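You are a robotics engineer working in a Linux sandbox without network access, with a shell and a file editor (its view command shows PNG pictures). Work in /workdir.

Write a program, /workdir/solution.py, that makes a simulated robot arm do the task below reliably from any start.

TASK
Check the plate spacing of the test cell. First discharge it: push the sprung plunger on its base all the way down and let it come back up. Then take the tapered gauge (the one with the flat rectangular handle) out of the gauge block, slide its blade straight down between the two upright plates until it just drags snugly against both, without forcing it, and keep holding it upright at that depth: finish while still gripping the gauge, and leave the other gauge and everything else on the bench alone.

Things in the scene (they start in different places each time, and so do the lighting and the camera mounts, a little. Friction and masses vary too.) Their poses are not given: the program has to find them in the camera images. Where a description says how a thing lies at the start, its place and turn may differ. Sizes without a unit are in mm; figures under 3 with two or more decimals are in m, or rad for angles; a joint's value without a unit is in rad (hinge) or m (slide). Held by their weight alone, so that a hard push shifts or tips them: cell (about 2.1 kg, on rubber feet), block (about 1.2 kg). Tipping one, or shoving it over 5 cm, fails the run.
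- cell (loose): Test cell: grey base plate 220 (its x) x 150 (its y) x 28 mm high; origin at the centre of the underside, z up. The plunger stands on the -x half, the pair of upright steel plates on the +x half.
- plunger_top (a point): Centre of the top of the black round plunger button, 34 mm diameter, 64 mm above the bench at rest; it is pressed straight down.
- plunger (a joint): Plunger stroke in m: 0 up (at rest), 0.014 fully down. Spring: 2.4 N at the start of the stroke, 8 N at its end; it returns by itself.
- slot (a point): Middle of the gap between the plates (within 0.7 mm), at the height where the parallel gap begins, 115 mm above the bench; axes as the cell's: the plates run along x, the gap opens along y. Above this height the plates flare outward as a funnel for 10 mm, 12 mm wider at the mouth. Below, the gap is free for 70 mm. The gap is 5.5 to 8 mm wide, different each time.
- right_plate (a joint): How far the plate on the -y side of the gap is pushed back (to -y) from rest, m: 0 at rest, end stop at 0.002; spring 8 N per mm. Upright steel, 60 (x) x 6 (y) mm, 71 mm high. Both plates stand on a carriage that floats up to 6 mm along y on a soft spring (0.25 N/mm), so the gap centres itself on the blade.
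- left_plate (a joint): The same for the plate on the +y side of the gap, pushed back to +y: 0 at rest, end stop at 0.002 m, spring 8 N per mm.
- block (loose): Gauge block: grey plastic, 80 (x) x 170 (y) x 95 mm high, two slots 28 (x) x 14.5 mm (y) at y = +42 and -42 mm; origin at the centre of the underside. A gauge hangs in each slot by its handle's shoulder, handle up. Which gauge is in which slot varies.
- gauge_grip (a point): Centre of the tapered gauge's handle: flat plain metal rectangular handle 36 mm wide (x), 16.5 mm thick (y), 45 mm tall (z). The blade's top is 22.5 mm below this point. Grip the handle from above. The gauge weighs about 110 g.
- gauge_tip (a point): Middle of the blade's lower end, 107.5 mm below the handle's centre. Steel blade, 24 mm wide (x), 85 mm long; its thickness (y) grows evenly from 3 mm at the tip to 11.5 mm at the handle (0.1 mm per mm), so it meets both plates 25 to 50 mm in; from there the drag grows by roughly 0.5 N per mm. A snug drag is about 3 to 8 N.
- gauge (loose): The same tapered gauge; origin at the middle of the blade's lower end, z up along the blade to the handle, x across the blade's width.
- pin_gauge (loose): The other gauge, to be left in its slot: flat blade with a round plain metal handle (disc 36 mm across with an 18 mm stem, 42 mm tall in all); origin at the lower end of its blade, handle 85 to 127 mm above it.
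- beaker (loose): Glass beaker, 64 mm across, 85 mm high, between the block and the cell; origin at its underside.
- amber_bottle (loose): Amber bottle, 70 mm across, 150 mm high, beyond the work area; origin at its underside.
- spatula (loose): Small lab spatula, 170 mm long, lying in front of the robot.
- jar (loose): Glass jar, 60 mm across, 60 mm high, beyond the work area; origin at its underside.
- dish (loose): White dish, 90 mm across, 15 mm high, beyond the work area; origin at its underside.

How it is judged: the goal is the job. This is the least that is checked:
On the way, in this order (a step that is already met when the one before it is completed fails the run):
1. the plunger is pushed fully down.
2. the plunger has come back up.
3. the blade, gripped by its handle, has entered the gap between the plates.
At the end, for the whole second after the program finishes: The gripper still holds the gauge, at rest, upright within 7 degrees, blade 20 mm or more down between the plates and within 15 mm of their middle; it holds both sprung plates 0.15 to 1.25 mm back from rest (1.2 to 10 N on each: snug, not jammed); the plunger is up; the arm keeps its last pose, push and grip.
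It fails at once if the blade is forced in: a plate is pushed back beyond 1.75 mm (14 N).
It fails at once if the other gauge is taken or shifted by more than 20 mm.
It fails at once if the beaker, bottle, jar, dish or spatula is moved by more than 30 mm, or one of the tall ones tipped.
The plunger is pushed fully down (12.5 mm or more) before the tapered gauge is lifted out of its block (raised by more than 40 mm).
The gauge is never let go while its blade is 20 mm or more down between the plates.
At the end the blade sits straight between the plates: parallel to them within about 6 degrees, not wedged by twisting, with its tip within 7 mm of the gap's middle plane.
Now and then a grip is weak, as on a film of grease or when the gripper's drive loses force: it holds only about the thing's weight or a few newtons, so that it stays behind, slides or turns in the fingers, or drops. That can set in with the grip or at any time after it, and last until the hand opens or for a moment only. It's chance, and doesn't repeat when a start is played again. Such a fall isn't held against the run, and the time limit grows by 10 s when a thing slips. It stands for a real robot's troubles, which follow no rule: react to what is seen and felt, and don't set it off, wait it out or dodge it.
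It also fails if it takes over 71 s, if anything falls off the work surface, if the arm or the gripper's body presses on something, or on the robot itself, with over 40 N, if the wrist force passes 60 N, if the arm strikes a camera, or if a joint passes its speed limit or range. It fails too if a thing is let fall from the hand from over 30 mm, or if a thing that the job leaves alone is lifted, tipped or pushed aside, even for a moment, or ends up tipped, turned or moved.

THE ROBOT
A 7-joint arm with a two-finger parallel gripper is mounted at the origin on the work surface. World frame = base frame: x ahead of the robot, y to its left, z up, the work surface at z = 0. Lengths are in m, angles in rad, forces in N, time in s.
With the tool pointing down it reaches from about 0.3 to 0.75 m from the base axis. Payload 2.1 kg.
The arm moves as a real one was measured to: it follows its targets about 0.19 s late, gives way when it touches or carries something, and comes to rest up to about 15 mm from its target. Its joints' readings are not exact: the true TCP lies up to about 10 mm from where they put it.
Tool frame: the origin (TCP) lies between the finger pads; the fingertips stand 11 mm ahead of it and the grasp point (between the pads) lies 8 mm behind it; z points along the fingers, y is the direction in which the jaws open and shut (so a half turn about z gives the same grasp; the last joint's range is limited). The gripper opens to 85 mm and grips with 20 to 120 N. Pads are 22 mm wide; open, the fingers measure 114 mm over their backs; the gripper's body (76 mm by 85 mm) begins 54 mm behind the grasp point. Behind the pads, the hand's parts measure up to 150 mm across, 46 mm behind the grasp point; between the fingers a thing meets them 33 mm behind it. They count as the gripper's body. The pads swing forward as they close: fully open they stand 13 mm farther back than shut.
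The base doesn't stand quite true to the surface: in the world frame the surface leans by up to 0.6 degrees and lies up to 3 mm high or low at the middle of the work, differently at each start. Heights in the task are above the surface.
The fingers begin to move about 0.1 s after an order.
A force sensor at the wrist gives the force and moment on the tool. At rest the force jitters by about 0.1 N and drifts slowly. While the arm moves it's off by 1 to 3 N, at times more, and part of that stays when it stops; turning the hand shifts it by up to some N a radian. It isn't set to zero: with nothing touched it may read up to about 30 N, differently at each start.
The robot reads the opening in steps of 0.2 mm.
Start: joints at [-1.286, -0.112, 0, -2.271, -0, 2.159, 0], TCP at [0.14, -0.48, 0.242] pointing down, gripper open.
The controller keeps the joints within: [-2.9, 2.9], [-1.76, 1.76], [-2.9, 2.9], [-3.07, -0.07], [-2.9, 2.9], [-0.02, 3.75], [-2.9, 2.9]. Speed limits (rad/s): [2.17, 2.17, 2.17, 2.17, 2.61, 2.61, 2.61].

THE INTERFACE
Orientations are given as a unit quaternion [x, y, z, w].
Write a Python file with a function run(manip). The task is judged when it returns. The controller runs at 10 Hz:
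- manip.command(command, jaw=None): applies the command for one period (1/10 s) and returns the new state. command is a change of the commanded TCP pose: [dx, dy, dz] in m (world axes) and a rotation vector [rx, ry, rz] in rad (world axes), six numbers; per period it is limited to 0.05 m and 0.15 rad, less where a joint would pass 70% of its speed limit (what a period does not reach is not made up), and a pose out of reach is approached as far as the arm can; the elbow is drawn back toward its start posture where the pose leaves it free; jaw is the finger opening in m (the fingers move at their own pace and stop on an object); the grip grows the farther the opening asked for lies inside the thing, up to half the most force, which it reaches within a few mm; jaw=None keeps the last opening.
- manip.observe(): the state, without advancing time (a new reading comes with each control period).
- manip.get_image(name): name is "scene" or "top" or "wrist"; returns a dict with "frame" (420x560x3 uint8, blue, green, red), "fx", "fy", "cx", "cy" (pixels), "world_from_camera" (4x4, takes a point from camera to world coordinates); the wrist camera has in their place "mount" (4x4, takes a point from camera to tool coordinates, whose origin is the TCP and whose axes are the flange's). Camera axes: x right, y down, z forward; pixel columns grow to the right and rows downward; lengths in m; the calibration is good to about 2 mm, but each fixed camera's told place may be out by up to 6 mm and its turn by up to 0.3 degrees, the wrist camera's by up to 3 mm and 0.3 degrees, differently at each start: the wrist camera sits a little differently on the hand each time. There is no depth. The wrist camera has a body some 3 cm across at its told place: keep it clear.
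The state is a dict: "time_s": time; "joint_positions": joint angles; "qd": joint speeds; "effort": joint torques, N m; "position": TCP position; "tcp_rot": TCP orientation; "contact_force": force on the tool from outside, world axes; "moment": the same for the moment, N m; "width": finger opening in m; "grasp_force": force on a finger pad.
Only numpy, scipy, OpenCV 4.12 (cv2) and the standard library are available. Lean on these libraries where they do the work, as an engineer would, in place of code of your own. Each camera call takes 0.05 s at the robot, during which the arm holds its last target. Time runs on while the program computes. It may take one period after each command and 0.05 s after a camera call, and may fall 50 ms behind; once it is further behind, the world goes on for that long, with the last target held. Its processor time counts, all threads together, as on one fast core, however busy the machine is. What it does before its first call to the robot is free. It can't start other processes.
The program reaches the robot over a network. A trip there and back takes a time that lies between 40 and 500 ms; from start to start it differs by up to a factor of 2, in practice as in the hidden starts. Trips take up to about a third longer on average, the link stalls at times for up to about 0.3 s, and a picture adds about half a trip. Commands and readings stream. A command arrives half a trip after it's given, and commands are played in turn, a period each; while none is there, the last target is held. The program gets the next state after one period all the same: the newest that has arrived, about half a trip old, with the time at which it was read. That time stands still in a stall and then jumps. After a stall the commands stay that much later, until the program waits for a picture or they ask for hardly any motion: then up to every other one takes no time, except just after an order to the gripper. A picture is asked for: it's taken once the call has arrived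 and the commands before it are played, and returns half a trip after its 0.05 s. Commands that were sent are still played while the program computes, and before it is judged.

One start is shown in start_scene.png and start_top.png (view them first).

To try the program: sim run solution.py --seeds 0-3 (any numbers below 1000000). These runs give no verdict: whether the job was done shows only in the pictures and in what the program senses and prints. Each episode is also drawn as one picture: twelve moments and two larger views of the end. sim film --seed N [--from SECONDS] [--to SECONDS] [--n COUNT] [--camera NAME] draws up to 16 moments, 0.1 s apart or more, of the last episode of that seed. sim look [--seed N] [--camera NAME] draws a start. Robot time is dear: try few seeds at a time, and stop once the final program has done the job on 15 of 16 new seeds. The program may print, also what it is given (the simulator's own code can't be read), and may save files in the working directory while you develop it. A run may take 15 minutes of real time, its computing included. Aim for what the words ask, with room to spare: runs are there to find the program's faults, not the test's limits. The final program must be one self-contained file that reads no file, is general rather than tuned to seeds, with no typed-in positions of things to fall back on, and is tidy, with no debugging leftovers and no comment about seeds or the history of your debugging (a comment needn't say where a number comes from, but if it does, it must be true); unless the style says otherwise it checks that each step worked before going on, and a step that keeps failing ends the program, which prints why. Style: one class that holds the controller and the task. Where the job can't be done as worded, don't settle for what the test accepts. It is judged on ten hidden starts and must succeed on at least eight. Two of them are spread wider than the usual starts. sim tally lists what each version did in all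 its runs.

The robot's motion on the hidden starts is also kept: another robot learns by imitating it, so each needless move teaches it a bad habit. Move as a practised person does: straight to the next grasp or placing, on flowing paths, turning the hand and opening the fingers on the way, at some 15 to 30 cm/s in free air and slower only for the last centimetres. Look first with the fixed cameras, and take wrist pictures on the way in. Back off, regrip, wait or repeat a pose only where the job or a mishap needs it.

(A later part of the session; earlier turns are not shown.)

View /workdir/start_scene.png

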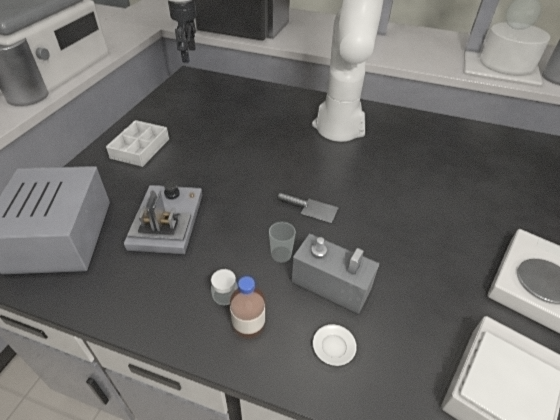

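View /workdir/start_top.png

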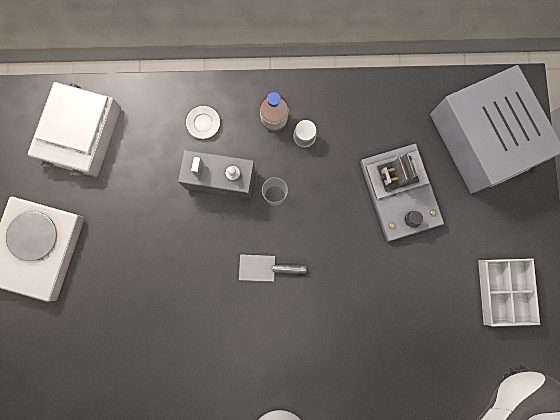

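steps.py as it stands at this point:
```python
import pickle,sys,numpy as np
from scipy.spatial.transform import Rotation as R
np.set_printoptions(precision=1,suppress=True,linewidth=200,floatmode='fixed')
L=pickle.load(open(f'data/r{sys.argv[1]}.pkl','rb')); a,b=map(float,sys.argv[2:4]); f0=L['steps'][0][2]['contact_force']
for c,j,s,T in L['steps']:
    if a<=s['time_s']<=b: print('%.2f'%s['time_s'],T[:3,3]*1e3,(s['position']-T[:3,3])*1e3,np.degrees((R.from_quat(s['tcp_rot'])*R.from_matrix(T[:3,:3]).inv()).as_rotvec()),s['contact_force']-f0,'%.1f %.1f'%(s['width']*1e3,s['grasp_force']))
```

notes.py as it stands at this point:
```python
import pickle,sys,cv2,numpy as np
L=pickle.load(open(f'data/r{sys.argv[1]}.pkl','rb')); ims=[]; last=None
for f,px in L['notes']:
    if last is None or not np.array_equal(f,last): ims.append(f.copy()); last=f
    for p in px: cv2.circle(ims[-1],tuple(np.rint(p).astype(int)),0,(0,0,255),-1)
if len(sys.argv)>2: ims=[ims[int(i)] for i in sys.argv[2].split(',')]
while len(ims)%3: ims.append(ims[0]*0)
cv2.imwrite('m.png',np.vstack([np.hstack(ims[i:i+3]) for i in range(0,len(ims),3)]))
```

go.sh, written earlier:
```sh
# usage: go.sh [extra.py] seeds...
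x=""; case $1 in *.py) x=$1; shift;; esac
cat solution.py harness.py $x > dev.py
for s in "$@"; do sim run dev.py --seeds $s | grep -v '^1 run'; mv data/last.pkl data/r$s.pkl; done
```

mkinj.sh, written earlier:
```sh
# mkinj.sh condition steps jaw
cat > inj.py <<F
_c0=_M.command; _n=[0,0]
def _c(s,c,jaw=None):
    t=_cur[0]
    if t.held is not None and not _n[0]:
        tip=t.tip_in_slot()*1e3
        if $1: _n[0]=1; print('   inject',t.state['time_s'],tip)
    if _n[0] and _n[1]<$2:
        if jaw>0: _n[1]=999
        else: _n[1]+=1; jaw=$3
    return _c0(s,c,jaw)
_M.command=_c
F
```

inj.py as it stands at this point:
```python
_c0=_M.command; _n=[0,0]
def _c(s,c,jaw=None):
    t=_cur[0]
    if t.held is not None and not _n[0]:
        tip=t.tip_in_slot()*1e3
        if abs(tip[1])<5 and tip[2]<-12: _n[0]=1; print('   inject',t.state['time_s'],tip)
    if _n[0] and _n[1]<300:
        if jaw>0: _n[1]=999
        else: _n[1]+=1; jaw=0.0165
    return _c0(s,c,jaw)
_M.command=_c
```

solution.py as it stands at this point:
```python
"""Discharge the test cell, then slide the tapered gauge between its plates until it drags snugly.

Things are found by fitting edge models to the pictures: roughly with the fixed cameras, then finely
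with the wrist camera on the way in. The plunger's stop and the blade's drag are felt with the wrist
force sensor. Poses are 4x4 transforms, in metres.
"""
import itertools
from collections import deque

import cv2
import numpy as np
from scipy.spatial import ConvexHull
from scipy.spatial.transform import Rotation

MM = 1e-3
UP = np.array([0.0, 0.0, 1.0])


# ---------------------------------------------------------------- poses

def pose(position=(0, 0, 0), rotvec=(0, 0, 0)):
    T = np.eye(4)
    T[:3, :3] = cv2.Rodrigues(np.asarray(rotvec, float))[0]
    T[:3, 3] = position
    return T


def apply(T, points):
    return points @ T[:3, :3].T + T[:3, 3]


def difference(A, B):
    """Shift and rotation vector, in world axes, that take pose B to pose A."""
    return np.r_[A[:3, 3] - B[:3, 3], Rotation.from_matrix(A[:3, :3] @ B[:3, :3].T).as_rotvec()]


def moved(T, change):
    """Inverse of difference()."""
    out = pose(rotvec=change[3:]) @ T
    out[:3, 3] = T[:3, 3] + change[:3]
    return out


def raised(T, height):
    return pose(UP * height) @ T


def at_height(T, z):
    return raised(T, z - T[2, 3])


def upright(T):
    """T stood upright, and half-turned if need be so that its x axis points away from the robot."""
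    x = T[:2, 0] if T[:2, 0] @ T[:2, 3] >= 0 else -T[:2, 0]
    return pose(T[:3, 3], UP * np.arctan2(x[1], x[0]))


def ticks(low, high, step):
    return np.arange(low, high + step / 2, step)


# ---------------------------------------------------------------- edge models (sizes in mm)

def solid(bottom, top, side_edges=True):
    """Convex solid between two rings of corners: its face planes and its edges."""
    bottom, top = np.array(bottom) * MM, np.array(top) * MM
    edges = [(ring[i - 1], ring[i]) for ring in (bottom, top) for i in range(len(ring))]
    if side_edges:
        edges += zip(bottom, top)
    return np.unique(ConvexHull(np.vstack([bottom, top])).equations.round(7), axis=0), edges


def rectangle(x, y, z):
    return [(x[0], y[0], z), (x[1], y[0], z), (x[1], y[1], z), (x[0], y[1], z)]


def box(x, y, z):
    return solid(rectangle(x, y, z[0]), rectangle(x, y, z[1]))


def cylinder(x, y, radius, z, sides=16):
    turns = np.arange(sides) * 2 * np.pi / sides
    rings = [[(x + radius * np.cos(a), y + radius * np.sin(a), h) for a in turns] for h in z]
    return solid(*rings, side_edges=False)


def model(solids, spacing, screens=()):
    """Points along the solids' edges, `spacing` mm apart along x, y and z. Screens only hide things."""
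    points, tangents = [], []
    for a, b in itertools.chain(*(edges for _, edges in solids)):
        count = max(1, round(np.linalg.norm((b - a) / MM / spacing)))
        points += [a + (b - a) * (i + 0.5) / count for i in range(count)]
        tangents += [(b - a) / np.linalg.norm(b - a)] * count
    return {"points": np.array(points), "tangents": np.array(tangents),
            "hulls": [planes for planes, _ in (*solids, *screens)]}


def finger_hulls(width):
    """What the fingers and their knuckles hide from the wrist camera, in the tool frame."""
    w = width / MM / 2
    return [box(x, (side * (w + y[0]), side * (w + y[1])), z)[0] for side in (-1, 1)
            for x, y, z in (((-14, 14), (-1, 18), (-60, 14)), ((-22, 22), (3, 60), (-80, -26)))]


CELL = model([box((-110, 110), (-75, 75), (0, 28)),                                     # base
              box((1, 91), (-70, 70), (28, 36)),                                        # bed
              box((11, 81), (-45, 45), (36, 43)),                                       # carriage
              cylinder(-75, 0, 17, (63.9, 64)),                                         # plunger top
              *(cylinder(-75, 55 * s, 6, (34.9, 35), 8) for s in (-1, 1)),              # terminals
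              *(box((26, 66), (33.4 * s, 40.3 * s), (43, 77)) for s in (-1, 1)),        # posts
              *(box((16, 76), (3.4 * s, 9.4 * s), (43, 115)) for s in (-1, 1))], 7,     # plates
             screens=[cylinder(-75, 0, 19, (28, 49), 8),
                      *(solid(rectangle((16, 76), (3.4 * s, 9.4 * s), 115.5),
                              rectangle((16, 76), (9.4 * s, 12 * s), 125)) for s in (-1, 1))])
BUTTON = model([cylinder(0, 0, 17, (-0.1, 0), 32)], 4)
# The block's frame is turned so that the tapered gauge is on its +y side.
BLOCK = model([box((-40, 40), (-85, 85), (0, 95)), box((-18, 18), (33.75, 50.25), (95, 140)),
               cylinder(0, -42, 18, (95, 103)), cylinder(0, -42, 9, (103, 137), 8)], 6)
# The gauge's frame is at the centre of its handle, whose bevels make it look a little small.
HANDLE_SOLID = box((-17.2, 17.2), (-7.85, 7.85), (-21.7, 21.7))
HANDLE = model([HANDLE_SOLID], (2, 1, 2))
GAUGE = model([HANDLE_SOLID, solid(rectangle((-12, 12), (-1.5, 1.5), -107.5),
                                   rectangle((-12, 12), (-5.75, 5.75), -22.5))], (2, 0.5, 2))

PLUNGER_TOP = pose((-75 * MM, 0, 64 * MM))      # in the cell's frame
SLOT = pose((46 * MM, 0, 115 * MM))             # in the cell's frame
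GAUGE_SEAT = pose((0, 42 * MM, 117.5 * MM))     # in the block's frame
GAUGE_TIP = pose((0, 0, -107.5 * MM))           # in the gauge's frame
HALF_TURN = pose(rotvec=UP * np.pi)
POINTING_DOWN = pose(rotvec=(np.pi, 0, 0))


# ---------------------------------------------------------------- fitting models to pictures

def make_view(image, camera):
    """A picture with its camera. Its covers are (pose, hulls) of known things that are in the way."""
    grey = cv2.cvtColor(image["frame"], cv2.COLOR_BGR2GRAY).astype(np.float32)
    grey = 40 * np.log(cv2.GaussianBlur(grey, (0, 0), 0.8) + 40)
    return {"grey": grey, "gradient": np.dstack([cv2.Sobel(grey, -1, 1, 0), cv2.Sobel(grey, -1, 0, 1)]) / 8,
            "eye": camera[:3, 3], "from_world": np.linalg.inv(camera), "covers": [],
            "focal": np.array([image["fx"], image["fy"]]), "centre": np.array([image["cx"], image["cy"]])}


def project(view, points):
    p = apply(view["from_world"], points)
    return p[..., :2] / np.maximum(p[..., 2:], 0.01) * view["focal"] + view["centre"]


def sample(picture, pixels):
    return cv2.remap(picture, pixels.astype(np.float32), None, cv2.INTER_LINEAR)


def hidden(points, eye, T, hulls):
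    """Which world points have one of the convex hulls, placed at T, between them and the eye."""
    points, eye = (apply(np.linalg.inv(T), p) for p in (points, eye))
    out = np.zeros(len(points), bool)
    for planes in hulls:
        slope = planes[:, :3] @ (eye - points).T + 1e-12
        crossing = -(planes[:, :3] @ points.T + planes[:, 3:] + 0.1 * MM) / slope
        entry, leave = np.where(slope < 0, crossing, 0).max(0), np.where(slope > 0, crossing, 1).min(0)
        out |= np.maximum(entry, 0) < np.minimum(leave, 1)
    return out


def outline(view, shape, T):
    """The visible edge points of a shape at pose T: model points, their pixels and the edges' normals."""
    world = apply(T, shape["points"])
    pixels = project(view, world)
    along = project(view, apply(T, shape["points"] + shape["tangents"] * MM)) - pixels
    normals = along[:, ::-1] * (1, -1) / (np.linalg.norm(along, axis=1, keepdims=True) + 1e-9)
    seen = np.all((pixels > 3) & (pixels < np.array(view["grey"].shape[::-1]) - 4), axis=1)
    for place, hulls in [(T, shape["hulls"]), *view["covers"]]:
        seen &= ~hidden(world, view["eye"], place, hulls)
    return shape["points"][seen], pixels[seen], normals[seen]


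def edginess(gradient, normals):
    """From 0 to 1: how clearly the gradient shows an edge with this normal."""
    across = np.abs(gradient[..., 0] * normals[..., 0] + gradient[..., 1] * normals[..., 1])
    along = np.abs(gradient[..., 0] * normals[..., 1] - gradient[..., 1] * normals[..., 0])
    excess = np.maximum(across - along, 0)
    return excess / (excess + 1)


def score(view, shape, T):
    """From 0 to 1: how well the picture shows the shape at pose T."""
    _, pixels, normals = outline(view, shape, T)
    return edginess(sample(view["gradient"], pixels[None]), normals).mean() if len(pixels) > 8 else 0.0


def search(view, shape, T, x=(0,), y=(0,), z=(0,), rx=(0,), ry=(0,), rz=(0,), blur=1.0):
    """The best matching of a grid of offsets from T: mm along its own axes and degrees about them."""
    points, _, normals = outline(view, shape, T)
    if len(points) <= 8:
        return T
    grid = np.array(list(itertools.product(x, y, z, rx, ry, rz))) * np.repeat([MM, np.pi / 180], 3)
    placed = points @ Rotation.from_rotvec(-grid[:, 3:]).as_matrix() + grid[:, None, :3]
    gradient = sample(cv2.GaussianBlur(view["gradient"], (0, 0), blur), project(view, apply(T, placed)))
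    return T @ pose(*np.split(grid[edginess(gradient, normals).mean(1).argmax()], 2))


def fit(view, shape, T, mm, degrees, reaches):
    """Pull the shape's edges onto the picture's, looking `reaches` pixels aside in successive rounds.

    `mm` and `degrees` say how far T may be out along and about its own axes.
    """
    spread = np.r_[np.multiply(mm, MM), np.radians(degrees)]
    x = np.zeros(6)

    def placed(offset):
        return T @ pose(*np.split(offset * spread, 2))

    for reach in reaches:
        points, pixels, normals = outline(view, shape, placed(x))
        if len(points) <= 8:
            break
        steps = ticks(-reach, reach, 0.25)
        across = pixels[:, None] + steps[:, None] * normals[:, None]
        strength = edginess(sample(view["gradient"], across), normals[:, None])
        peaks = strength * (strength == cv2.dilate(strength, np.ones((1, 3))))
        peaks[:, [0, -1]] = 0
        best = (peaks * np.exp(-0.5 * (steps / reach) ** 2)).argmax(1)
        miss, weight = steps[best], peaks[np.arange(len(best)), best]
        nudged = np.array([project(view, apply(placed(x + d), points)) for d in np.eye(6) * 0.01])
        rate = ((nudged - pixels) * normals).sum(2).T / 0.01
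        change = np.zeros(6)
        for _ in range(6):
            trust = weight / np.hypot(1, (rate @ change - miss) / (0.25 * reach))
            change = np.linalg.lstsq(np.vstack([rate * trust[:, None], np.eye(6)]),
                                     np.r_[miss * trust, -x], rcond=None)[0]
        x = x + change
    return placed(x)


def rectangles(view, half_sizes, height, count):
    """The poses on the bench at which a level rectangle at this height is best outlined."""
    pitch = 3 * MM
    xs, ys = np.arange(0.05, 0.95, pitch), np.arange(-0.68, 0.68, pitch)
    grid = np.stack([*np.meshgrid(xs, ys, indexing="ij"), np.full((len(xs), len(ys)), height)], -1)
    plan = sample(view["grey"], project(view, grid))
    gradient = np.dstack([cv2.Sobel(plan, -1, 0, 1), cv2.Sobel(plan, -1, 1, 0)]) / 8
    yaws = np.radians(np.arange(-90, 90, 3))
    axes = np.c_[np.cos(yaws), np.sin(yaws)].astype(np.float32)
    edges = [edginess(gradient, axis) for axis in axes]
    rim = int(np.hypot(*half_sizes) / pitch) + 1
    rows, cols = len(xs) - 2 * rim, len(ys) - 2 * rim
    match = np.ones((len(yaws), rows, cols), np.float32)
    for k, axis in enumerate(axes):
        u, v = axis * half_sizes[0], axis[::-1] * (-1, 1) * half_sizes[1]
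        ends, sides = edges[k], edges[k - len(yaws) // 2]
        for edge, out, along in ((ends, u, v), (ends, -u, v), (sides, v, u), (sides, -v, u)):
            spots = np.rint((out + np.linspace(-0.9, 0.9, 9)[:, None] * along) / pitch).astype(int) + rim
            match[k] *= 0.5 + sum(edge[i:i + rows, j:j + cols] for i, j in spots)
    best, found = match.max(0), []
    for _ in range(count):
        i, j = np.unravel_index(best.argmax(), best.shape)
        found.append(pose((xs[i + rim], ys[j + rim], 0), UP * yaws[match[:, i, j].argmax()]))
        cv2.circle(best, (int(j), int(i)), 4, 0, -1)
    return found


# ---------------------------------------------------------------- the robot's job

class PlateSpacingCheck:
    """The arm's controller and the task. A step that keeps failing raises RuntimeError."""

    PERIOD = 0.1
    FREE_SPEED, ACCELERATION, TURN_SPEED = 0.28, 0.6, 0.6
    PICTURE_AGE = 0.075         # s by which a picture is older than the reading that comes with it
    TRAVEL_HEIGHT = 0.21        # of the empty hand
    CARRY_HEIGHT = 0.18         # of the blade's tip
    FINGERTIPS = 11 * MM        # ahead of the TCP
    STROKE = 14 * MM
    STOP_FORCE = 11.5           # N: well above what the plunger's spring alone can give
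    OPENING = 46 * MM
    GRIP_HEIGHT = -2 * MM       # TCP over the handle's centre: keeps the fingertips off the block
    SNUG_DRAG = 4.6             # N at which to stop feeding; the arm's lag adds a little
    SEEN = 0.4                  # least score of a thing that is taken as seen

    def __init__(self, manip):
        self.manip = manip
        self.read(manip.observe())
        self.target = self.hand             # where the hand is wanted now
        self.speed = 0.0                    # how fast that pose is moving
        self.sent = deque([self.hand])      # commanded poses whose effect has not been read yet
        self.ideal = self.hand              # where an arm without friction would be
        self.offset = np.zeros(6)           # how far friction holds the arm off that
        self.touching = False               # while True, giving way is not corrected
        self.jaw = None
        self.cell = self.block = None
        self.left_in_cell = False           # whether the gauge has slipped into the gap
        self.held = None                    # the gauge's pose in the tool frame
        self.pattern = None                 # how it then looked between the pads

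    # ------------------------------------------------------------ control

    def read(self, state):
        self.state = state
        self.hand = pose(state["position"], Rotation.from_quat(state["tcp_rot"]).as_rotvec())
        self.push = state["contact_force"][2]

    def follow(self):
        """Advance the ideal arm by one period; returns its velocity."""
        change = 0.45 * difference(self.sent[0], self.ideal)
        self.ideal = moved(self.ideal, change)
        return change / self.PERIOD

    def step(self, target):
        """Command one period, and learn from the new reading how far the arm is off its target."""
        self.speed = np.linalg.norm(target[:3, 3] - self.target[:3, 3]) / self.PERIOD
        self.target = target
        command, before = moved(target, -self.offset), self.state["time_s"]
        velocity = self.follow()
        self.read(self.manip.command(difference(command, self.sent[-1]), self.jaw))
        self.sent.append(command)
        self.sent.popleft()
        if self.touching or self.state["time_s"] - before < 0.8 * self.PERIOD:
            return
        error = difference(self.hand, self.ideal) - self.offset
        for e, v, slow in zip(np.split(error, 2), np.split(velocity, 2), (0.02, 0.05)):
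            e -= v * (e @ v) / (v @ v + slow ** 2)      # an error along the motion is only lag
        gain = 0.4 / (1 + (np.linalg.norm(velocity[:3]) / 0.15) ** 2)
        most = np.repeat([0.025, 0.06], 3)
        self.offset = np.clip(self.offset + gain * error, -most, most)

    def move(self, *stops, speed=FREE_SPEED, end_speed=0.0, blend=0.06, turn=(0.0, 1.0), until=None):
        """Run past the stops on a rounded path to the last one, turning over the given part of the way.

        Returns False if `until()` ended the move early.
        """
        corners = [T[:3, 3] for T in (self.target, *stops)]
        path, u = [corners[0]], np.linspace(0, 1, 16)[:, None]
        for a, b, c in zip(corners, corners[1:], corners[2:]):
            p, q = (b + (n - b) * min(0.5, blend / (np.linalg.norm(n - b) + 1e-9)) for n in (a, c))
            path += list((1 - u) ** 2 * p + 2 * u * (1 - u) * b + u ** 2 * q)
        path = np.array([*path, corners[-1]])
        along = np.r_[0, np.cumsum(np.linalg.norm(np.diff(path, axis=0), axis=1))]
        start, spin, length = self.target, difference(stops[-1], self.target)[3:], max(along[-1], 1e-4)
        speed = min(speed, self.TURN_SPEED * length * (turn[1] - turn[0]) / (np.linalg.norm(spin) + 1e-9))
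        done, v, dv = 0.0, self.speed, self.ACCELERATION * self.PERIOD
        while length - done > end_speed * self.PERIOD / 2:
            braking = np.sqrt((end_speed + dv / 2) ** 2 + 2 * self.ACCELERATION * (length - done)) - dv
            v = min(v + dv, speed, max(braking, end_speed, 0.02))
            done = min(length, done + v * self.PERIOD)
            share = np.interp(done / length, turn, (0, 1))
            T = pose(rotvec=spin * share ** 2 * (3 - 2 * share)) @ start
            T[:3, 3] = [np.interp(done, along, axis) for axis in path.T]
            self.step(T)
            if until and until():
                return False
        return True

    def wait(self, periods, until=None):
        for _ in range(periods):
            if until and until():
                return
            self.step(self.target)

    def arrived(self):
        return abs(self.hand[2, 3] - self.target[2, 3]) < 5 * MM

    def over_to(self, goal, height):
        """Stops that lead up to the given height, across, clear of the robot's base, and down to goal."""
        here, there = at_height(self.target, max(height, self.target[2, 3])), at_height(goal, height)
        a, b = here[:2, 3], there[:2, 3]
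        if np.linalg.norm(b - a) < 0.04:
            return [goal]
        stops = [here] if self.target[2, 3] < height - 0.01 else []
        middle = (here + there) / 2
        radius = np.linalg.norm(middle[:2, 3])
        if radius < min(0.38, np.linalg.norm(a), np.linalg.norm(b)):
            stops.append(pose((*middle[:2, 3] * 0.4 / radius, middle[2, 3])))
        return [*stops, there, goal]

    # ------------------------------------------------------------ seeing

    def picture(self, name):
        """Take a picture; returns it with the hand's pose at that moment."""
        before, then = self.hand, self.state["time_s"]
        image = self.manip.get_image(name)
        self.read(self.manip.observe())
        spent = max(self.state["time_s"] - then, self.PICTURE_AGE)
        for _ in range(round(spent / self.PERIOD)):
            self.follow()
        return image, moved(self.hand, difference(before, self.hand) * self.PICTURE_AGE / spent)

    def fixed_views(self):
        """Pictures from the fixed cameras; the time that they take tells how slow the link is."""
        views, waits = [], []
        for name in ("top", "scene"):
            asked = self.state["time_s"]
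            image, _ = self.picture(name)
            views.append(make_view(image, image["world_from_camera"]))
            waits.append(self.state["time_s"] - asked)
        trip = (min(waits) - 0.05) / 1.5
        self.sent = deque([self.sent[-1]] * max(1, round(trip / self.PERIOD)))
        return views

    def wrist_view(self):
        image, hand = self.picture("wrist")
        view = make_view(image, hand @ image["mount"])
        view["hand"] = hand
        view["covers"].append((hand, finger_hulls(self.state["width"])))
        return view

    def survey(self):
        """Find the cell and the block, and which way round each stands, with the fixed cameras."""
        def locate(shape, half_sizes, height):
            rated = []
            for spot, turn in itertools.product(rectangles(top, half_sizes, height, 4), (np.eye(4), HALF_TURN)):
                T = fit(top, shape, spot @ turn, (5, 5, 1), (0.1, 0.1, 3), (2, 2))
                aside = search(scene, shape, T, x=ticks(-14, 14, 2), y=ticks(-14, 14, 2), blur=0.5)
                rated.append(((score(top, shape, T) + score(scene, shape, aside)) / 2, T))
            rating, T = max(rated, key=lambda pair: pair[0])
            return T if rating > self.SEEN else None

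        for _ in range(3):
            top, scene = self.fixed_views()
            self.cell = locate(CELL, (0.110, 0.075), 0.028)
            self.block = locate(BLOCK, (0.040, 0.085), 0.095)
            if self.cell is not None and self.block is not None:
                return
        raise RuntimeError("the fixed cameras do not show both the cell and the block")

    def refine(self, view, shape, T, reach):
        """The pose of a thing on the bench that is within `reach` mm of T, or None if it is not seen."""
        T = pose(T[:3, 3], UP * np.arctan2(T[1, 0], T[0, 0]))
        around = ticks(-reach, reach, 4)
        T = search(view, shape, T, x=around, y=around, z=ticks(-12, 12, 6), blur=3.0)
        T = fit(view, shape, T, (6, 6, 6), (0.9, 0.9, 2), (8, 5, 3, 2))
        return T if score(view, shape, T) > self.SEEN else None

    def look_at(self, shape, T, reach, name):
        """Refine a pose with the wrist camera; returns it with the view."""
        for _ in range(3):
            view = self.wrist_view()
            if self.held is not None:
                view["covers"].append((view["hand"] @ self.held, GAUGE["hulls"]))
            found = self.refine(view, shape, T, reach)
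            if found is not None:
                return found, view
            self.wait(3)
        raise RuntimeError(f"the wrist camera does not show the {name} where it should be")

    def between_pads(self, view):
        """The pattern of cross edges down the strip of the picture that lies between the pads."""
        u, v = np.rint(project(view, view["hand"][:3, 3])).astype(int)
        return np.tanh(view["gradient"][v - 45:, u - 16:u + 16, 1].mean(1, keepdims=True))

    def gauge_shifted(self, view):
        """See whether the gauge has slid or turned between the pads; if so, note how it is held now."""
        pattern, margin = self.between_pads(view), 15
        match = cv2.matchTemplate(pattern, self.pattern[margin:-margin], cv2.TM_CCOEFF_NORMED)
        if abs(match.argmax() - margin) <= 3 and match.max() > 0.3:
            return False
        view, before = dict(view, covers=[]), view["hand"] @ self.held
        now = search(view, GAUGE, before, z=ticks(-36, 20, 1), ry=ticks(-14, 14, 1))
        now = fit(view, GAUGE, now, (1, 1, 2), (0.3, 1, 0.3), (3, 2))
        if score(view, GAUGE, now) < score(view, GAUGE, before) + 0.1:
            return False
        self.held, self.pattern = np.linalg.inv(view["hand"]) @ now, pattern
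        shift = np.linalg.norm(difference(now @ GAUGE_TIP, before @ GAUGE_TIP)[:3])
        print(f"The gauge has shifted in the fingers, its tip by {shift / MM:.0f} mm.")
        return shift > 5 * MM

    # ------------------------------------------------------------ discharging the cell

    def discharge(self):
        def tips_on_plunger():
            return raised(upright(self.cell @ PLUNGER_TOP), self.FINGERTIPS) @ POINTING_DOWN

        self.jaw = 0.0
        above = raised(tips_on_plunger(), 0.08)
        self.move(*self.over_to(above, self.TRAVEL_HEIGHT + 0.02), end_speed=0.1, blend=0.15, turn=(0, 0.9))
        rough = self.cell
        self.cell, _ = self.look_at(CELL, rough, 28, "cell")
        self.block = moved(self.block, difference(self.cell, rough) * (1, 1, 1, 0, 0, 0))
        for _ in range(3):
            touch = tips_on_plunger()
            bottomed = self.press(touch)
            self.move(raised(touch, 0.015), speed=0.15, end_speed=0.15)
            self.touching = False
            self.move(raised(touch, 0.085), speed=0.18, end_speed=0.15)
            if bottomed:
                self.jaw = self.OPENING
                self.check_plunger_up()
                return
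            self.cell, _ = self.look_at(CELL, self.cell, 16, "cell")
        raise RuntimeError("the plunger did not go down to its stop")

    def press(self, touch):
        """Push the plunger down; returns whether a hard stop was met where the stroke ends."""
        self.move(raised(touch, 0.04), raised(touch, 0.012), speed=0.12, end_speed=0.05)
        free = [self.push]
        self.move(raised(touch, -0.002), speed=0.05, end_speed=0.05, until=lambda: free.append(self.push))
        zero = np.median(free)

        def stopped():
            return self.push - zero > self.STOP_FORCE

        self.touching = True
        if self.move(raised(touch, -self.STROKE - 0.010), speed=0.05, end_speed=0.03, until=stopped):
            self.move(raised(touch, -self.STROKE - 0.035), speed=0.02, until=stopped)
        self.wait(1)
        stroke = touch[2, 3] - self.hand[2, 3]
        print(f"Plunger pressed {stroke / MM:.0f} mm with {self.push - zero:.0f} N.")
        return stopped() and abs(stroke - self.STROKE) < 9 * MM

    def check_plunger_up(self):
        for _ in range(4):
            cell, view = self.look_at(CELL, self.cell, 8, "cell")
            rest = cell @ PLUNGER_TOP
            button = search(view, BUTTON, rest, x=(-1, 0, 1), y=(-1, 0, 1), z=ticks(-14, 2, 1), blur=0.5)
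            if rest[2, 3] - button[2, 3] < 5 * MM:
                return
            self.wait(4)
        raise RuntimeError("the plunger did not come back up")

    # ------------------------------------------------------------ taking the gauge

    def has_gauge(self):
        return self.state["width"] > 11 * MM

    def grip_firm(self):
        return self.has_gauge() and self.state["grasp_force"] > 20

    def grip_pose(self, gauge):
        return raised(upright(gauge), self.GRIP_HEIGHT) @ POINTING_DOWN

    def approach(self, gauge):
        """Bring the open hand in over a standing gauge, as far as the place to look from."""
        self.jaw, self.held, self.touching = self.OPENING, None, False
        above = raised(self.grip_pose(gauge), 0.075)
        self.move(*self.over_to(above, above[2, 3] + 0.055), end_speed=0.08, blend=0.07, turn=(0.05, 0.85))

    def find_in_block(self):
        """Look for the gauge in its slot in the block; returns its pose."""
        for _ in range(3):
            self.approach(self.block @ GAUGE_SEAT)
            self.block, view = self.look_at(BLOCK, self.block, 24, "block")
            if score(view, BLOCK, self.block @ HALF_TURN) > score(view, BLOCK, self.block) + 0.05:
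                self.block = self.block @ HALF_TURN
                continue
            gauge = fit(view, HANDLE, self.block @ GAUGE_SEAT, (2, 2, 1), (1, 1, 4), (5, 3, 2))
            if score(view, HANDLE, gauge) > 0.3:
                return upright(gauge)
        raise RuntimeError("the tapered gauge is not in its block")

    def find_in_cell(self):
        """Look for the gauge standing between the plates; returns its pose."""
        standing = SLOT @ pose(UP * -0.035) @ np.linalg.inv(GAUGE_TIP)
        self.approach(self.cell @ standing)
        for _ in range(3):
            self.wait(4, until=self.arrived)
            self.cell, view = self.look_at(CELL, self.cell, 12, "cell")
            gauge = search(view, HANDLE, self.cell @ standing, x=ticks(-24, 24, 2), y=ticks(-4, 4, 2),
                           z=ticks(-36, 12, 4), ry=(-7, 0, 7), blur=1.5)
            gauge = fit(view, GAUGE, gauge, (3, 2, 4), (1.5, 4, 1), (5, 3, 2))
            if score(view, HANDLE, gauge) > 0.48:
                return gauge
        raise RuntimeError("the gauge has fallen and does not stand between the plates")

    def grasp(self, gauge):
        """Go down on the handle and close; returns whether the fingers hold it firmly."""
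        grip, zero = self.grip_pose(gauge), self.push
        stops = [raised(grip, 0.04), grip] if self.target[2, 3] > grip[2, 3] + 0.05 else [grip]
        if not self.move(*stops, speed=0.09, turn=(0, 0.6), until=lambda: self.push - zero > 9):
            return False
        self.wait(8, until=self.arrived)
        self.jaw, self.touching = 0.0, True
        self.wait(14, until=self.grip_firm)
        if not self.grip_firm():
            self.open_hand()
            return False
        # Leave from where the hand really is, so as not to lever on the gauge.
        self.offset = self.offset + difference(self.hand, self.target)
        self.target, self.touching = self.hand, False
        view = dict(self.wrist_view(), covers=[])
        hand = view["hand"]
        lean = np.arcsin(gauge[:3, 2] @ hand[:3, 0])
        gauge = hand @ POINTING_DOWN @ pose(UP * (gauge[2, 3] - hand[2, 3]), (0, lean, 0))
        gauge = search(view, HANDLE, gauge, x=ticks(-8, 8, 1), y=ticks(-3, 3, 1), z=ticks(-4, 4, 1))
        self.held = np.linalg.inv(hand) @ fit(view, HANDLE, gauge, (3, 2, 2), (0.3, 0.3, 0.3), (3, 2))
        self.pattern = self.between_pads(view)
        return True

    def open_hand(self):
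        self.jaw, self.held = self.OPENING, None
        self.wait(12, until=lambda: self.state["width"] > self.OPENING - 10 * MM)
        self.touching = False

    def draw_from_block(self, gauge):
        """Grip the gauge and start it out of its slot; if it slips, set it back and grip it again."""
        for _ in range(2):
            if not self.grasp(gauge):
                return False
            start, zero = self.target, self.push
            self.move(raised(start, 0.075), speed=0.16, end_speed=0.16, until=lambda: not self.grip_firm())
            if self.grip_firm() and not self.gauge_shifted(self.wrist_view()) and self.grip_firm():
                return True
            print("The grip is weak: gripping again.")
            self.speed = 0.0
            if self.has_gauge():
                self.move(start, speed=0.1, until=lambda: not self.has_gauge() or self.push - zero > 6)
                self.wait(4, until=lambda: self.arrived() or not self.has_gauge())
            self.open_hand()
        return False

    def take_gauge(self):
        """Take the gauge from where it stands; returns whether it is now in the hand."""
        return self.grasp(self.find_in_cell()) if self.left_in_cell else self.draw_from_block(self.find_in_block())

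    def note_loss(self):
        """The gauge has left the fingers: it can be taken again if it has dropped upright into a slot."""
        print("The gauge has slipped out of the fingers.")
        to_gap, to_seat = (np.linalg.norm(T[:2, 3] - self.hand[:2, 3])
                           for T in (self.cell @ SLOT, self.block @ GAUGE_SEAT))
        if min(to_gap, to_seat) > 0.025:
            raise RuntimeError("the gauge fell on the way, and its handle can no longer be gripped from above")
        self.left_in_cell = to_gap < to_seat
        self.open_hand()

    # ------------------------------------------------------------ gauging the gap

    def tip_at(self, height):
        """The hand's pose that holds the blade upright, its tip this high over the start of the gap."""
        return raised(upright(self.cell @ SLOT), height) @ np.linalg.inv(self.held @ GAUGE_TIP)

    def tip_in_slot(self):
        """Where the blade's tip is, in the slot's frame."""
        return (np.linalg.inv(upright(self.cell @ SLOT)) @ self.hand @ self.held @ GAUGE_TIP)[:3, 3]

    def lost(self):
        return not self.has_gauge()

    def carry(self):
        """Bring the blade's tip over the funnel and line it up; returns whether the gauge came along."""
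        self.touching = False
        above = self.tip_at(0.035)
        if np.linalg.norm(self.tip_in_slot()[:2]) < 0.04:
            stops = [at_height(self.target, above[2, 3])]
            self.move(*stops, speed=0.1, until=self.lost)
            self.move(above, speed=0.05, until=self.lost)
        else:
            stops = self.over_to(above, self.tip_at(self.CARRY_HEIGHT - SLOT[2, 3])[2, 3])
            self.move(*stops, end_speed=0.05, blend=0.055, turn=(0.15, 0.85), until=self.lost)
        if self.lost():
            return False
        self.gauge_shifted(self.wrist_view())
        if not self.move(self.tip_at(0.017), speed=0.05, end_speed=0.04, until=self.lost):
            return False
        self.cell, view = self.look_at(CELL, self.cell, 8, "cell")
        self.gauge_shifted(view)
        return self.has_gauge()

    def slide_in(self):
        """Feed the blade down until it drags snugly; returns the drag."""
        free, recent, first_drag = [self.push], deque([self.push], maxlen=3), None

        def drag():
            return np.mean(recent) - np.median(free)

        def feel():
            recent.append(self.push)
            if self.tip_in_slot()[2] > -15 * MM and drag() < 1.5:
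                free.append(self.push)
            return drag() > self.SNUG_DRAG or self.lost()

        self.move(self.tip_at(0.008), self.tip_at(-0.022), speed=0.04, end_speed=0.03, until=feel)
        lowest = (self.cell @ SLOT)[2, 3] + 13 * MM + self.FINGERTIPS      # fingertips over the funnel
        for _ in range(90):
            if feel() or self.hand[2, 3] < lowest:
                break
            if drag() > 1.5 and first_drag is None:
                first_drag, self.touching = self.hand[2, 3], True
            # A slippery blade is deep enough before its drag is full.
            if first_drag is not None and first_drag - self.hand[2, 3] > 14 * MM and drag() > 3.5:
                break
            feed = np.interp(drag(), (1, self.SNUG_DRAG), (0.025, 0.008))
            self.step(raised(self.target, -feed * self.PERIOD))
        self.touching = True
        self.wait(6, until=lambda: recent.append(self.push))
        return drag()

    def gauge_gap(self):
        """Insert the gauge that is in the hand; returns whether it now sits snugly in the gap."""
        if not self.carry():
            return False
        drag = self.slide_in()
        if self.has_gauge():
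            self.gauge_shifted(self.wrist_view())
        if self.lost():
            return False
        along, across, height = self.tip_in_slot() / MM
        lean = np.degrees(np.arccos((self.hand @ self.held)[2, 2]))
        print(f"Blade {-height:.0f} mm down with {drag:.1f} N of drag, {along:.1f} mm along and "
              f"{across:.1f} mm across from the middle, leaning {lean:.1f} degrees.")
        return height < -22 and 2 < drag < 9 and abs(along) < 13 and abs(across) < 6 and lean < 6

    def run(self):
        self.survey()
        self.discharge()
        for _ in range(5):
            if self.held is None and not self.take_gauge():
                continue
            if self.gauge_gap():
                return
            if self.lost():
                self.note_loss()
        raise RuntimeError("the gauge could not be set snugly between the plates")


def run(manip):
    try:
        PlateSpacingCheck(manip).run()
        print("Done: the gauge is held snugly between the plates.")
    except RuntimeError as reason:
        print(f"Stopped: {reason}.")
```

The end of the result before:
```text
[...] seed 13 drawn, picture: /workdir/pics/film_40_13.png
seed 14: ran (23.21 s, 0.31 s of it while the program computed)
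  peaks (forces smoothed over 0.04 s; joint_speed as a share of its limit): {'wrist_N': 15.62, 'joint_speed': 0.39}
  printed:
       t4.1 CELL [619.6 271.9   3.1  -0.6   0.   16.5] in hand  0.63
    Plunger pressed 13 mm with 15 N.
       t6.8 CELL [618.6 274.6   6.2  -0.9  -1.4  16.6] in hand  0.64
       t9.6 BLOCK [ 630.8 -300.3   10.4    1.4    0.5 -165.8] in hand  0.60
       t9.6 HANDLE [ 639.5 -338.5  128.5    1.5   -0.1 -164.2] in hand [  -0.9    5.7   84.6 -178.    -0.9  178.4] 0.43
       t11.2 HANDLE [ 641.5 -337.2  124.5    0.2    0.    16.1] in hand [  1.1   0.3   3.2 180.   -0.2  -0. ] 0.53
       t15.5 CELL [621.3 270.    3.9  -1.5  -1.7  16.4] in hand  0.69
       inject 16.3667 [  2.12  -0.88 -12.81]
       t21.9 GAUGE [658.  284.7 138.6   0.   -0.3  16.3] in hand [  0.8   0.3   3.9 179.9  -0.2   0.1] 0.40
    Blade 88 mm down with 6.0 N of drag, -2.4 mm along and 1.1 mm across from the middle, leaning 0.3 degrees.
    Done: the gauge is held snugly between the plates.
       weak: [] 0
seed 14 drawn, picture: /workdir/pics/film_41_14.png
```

```bash
cd /workdir; python3 steps.py 14 16 25 | awk 'NR%2==0';  python3 -c "
import pickle,cv2,numpy as np
L=pickle.load(open('data/r14.pkl','rb')); W=[p[1]['frame'] for p in L['pics'] if p[0]=='wrist']
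L=pickle.load(open('data/r13.pkl','rb')); V=[p[1]['frame'] for p in L['pics'] if p[0]=='wrist']
z=lambda a:cv2.resize(a[100:,190:410],None,fx=2,fy=2,interpolation=cv2.INTER_CUBIC)
cv2.imwrite('m.png',np.hstack([z(W[3]),z(W[-2]),z(W[-1]),z(V[7])]))"
```

View /workdir/m.png

```text
16.18 [660.2 284.8 218.0] [3.4 0.4 8.2] [-0.5 -0.0 -0.4] [ 0.8 -0.2 -1.6] 15.7 58.8
16.37 [660.2 284.8 210.1] [2.3 0.3 7.9] [-0.3  0.0 -0.3] [ 0.8  0.7 -1.6] 15.7 58.8
16.57 [660.2 284.8 205.1] [1.2 0.2 5.0] [-0.1  0.0 -0.2] [ 0.6  0.4 -1.5] 16.6 0.5
16.77 [660.2 284.8 200.1] [0.7 0.4 5.3] [-0.0 -0.0 -0.1] [0.9 0.0 0.8] 16.6 0.6
16.98 [660.2 284.8 195.5] [1.4 0.8 8.5] [ 0.1 -0.2 -0.0] [0.7 0.2 1.6] 16.6 1.2
17.17 [660.2 284.8 192.5] [1.2 0.6 8.6] [ 0.1 -0.3 -0.0] [0.8 0.1 1.3] 16.6 1.0
17.37 [660.2 284.8 189.5] [0.7 0.4 8.7] [ 0.1 -0.3 -0.0] [1.0 0.6 1.3] 16.6 1.1
17.57 [660.2 284.8 186.3] [0.2 0.4 9.4] [ 0.1 -0.3  0.0] [ 0.8 -0.1  1.2] 16.6 1.1
17.77 [660.2 284.8 183.2] [-0.3  0.2 10.1] [ 0.1 -0.3  0.0] [0.6 0.8 1.1] 16.6 1.1
17.98 [660.2 284.8 179.9] [-0.8  0.0 10.7] [ 0.1 -0.3  0.0] [1.1 0.3 1.3] 16.6 1.1
18.18 [660.2 284.8 176.7] [-1.4 -0.2 11.2] [ 0.1 -0.3  0.0] [1.2 0.5 1.2] 16.6 1.0
18.38 [660.2 284.8 173.5] [-2.0 -0.4 11.9] [ 0.1 -0.3  0.0] [ 0.8 -0.1  1.2] 16.6 1.0
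18.57 [660.2 284.8 170.2] [-2.5 -0.6 12.7] [ 0.1 -0.3  0.0] [0.7 0.7 1.1] 16.6 1.0
18.77 [660.2 284.8 166.9] [-2.8 -0.6 13.3] [ 0.1 -0.3  0.0] [0.8 0.5 1.6] 16.6 1.0
18.98 [660.2 284.8 163.8] [-3.1 -0.7 12.8] [ 0.1 -0.3  0.0] [0.5 0.2 1.2] 16.6 1.0
19.18 [660.2 284.8 160.4] [-3.2 -0.7 12.8] [ 0.1 -0.2  0.0] [ 0.5 -0.3  1.4] 16.6 1.0
19.38 [660.2 284.8 157.1] [-3.2 -0.6 12.9] [ 0.1 -0.2  0.0] [ 0.5 -0.0  1.1] 16.6 1.0
19.57 [660.2 284.8 153.9] [-3.2 -0.6 12.9] [ 0.1 -0.2  0.0] [0.4 0.2 1.2] 16.6 1.0
19.77 [660.2 284.8 150.8] [-3.3 -0.5 12.8] [ 0.1 -0.2  0.0] [0.6 0.3 1.4] 16.6 1.0
19.97 [660.2 284.8 147.7] [-3.2 -0.5 13.0] [ 0.2 -0.2  0.0] [0.5 0.2 1.6] 16.6 1.1
20.18 [660.2 284.8 144.6] [-3.2 -0.4 13.0] [ 0.2 -0.2  0.0] [1.1 0.5 1.2] 16.6 1.1
20.37 [660.2 284.8 141.4] [-3.2 -0.4 13.4] [ 0.2 -0.2  0.0] [0.8 0.5 1.3] 16.6 1.2
20.57 [660.2 284.8 138.2] [-3.1 -0.4 13.4] [ 0.2 -0.2  0.0] [0.9 0.4 1.8] 16.6 1.3
20.77 [660.2 284.8 135.3] [-3.1 -0.3 13.5] [ 0.2 -0.2  0.0] [0.4 0.5 1.8] 16.6 1.4
20.97 [660.2 284.8 132.5] [-3.0 -0.3 13.7] [ 0.2 -0.3  0.0] [0.7 0.6 1.5] 16.6 1.4
21.18 [660.2 284.8 129.7] [-3.1 -0.2 13.2] [ 0.2 -0.2  0.1] [0.4 0.4 1.7] 16.6 1.3
21.38 [660.2 284.8 129.7] [-3.1  0.0 12.8] [ 0.2 -0.3  0.1] [-0.3 -0.1  4.4] 16.6 3.2
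21.57 [660.2 284.8 129.7] [-3.1  0.0 12.8] [ 0.2 -0.3  0.1] [-0.1  0.2  4.3] 16.6 3.3
21.77 [660.2 284.8 129.7] [-3.1 -0.0 12.8] [ 0.2 -0.3  0.1] [-0.1 -0.1  4.7] 16.6 3.3
```

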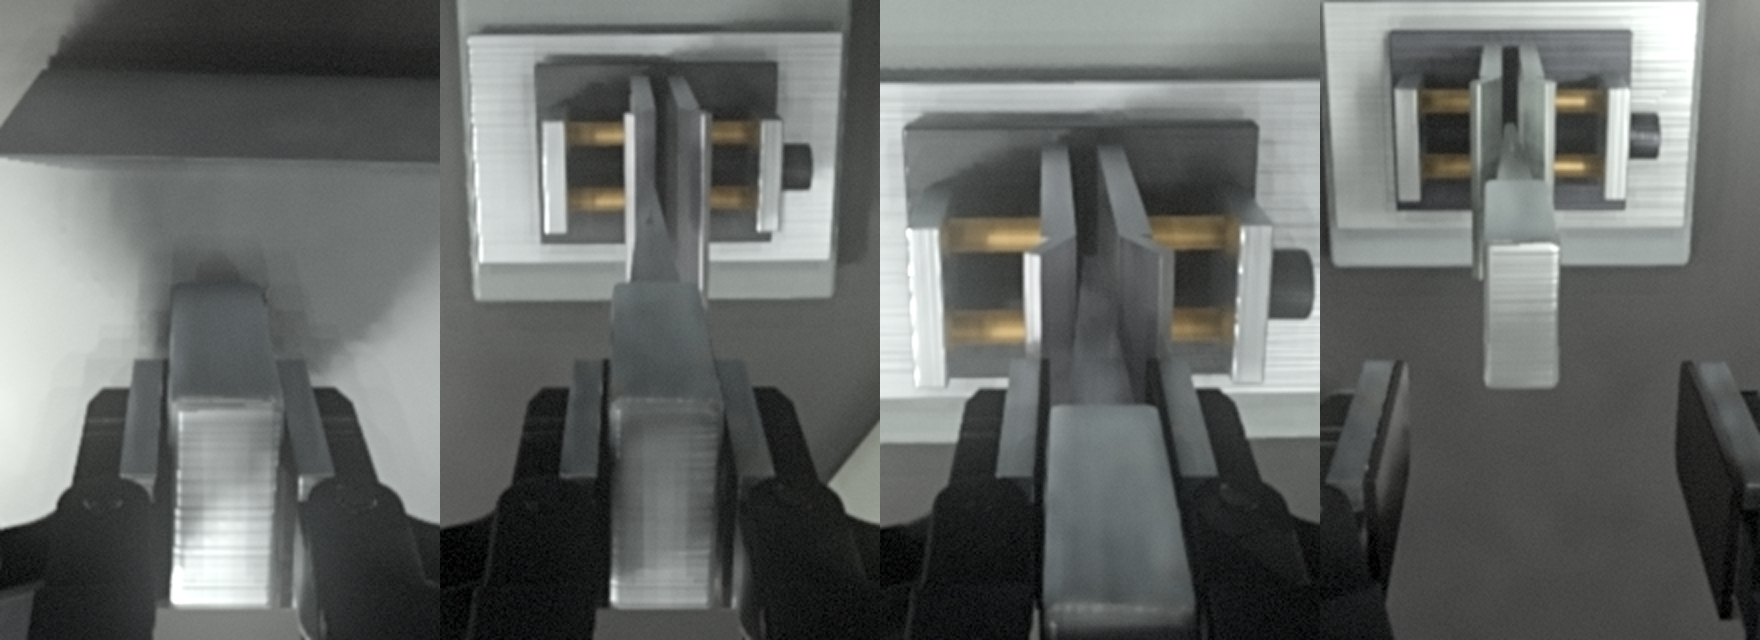

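```bash
cd /workdir; python3 - <<'E'
s=open('solution.py').read()
def rep(a,b):
    global s
    assert s.count(a)==1,a
    s=s.replace(a,b)
a=s.index('    def gauge_shifted'); b=s.index('    # ------------------------------------------------------------ discharging')
s=s[:a]+'''    def looks_unmoved(self, view):
        margin = 15
        match = cv2.matchTemplate(self.between_pads(view), self.pattern[margin:-margin], cv2.TM_CCOEFF_NORMED)
        return abs(match.argmax() - margin) <= 3 and match.max() > 0.3

    def gauge_shifted(self, view):
        """See whether the gauge has slid or turned between the pads; if so, note how it is held now."""
        if self.lost() or self.looks_unmoved(view):
            return False
        view, before = dict(view, covers=[]), view["hand"] @ self.held
        now = search(view, GAUGE, before, z=ticks(-40, 40, 1), ry=ticks(-12, 12, 1))
        now = fit(view, GAUGE, now, (1, 1, 2), (0.3, 1, 0.3), (3, 2))
        if score(view, GAUGE, now) < score(view, GAUGE, before) + 0.1:
            return False
        self.held, self.pattern = np.linalg.inv(view["hand"]) @ now, self.between_pads(view)
        shift = np.linalg.norm(difference(now @ GAUGE_TIP, before @ GAUGE_TIP)[:3])
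        print(f"The gauge has shifted in the fingers, its tip by {shift / MM:.0f} mm.")
        return shift > 5 * MM

'''+s[b:]
rep("< 5 * MM:\n                return\n","< 0.6 * self.STROKE:\n                return\n")
a=s.index('    def slide_in'); b=s.index('    def run(self)')
s=s[:a]+'''    def slide_in(self):
        """Feed the blade down until it drags snugly; returns the drag and whether the pads slid."""
        free, recent = [self.push], deque([self.push], maxlen=3)

        def drag():
            return np.mean(recent) - np.median(free)

        def finished():
            recent.append(self.push)
            if self.tip_in_slot()[2] > -15 * MM and drag() < self.FIRST_DRAG:
                free.append(self.push)
            return drag() > self.SNUG_DRAG or self.lost()

        self.move(self.tip_at(0.008), self.tip_at(-0.022), speed=0.045, end_speed=0.03, until=finished)
        lowest = (self.cell @ SLOT)[2, 3] + 18 * MM + self.FINGERTIPS      # fingertips clear of the funnel
        rises, slides = [], 0       # the hand's height and the drag, each time that the drag has grown
        for _ in range(90):
            z = self.hand[2, 3]
            if finished() or z < lowest:
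                break
            if drag() < self.FIRST_DRAG:
                rises = []
            elif not rises or drag() > rises[-1][1] + 0.7:
                rises.append((z, drag()))
            elif rises[0][0] - z > 15 * MM and drag() > 3.5:
                break               # a slippery blade is deep enough before its drag is full
            elif rises[-1][0] - z > 7 * MM:
                rises = []
                if self.looks_unmoved(self.wrist_view()):
                    free = list(recent)         # only the sensor's zero has moved
                else:
                    slides += 1
                    if slides == 2 or not self.grip_firm():
                        break                   # any further, and the pads would run off the handle
            self.touching = bool(rises or slides)
            feed = np.interp(drag(), (self.FIRST_DRAG, self.SNUG_DRAG), (0.025, 0.008))
            self.step(raised(self.target, -feed * self.PERIOD))
        self.touching = True
        self.wait(6, until=lambda: recent.append(self.push))
        return drag(), slides > 0

    def gauge_gap(self):
        """Insert the gauge that is in the hand; returns whether it now sits snugly in the gap."""
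        if not self.carry():
            return False
        drag, slid = self.slide_in()
        self.gauge_shifted(self.wrist_view())
        if self.lost():
            return False
        along, across, height = self.tip_in_slot() / MM
        lean = np.degrees(np.arccos(min(1, (self.hand @ self.held)[2, 2])))
        print(f"Blade {-height:.0f} mm down with {drag:.1f} N of drag, {along:.1f} mm along and "
              f"{across:.1f} mm across from the middle, leaning {lean:.1f} degrees.")
        if height < -22 and 3 <= drag <= 8.5 and abs(along) < 13 and abs(across) < 6 and lean < 6:
            return True
        if height < -15 and (slid or not self.grip_firm()):
            raise RuntimeError("the grip is too weak to seat the blade better, and it may not be let go in the gap")
        return False

'''+s[b:]
rep('''    SNUG_DRAG =''','''    FIRST_DRAG = 1.2            # N that tell that the blade has met the plates
    SNUG_DRAG =''')
open('solution.py','w').write(s)
E
sh mkinj.sh "abs(tip[1])<5 and tip[2]<-12" 300 0.0165; sh go.sh inj.py 14; sh mkinj.sh "abs(tip[1])<150 and tip[2]>50" 2 0.01653; sh go.sh inj.py 15; python3 notes.py 14; cp m.png m0.png; python3 notes.py 15
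```

```text
seed 14: ran (19.87 s, 0.42 s of it while the program computed)
  peaks (forces smoothed over 0.04 s; joint_speed as a share of its limit): {'wrist_N': 15.46, 'joint_speed': 0.39}
  printed:
       t4.2 CELL [619.5 271.8   4.8  -0.6   0.   16.5] in hand  0.61
    Plunger pressed 14 mm with 14 N.
       t6.9 CELL [618.7 274.5   4.6  -1.1  -1.5  16.6] in hand  0.63
       t9.7 BLOCK [ 630.7 -300.1    7.9    1.3    0.4 -165.8] in hand  0.60
       t9.7 HANDLE [ 639.5 -338.4  126.1    1.4    0.  -164.5] in hand [  -0.9    5.9   86.4 -178.    -1.1  178.7] 0.45
       t11.4 HANDLE [ 641.9 -337.   124.1    0.2   -0.1   15.9] in hand [  1.5   0.3   1.4 179.9  -0.1  -0.1] 0.52
       t15.6 CELL [621.4 270.1   3.9  -1.5  -1.6  16.4] in hand  0.70
       inject 16.5417 [  1.34  -0.94 -13.86]
       t18.5 GAUGE [661.1 284.8 178.7  -0.1   2.3  16.3] in hand [  1.9   0.5  11.8 179.8  -2.7   0.1] 0.49
    The gauge has shifted in the fingers, its tip by 11 mm.
    Blade 49 mm down with 2.6 N of drag, -4.8 mm along and -0.3 mm across from the middle, leaning 2.3 degrees.
    Stopped: the grip is too weak to seat the blade better, and it may not be let go in the gap.
       weak: [] 0
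seed 14 drawn, picture: /workdir/pics/film_42_14.png
seed 15: ran (13.01 s, 0.36 s of it while the program computed)
  peaks (forces smoothed over 0.04 s; joint_speed as a share of its limit): {'wrist_N': 19.85, 'joint_speed': 0.25}
  printed:
       t2.7 CELL [ 506.8 -266.6   -3.8    0.5    0.6  -20.5] in hand  0.58
    Plunger pressed 11 mm with 18 N.
       t5.4 CELL [ 508.  -263.8    1.2    0.    -1.3  -20.5] in hand  0.58
       t7.5 BLOCK [529.5  62.9   2.2   0.2  -1.7  -4.8] in hand  0.53
       t7.5 HANDLE [529.6 104.9 119.9   1.5  -1.7  -5.7] in hand [  15.5   -5.2   94.3 -179.     2.1    1.4] 0.49
       t9.2 HANDLE [529.1 113.6 122.4   0.2   0.1  -5.2] in hand [  -2.     3.2   -2.1 -180.    -0.5   -0. ] 0.55
       inject 11.2583 [-67.51 137.27  61.36]
    The gauge has slipped out of the fingers.
    Stopped: the gauge fell on the way, and its handle can no longer be gripped from above.
       weak: [(11.6, 0.0)] 1
seed 15 drawn, picture: /workdir/pics/film_43_15.png
```

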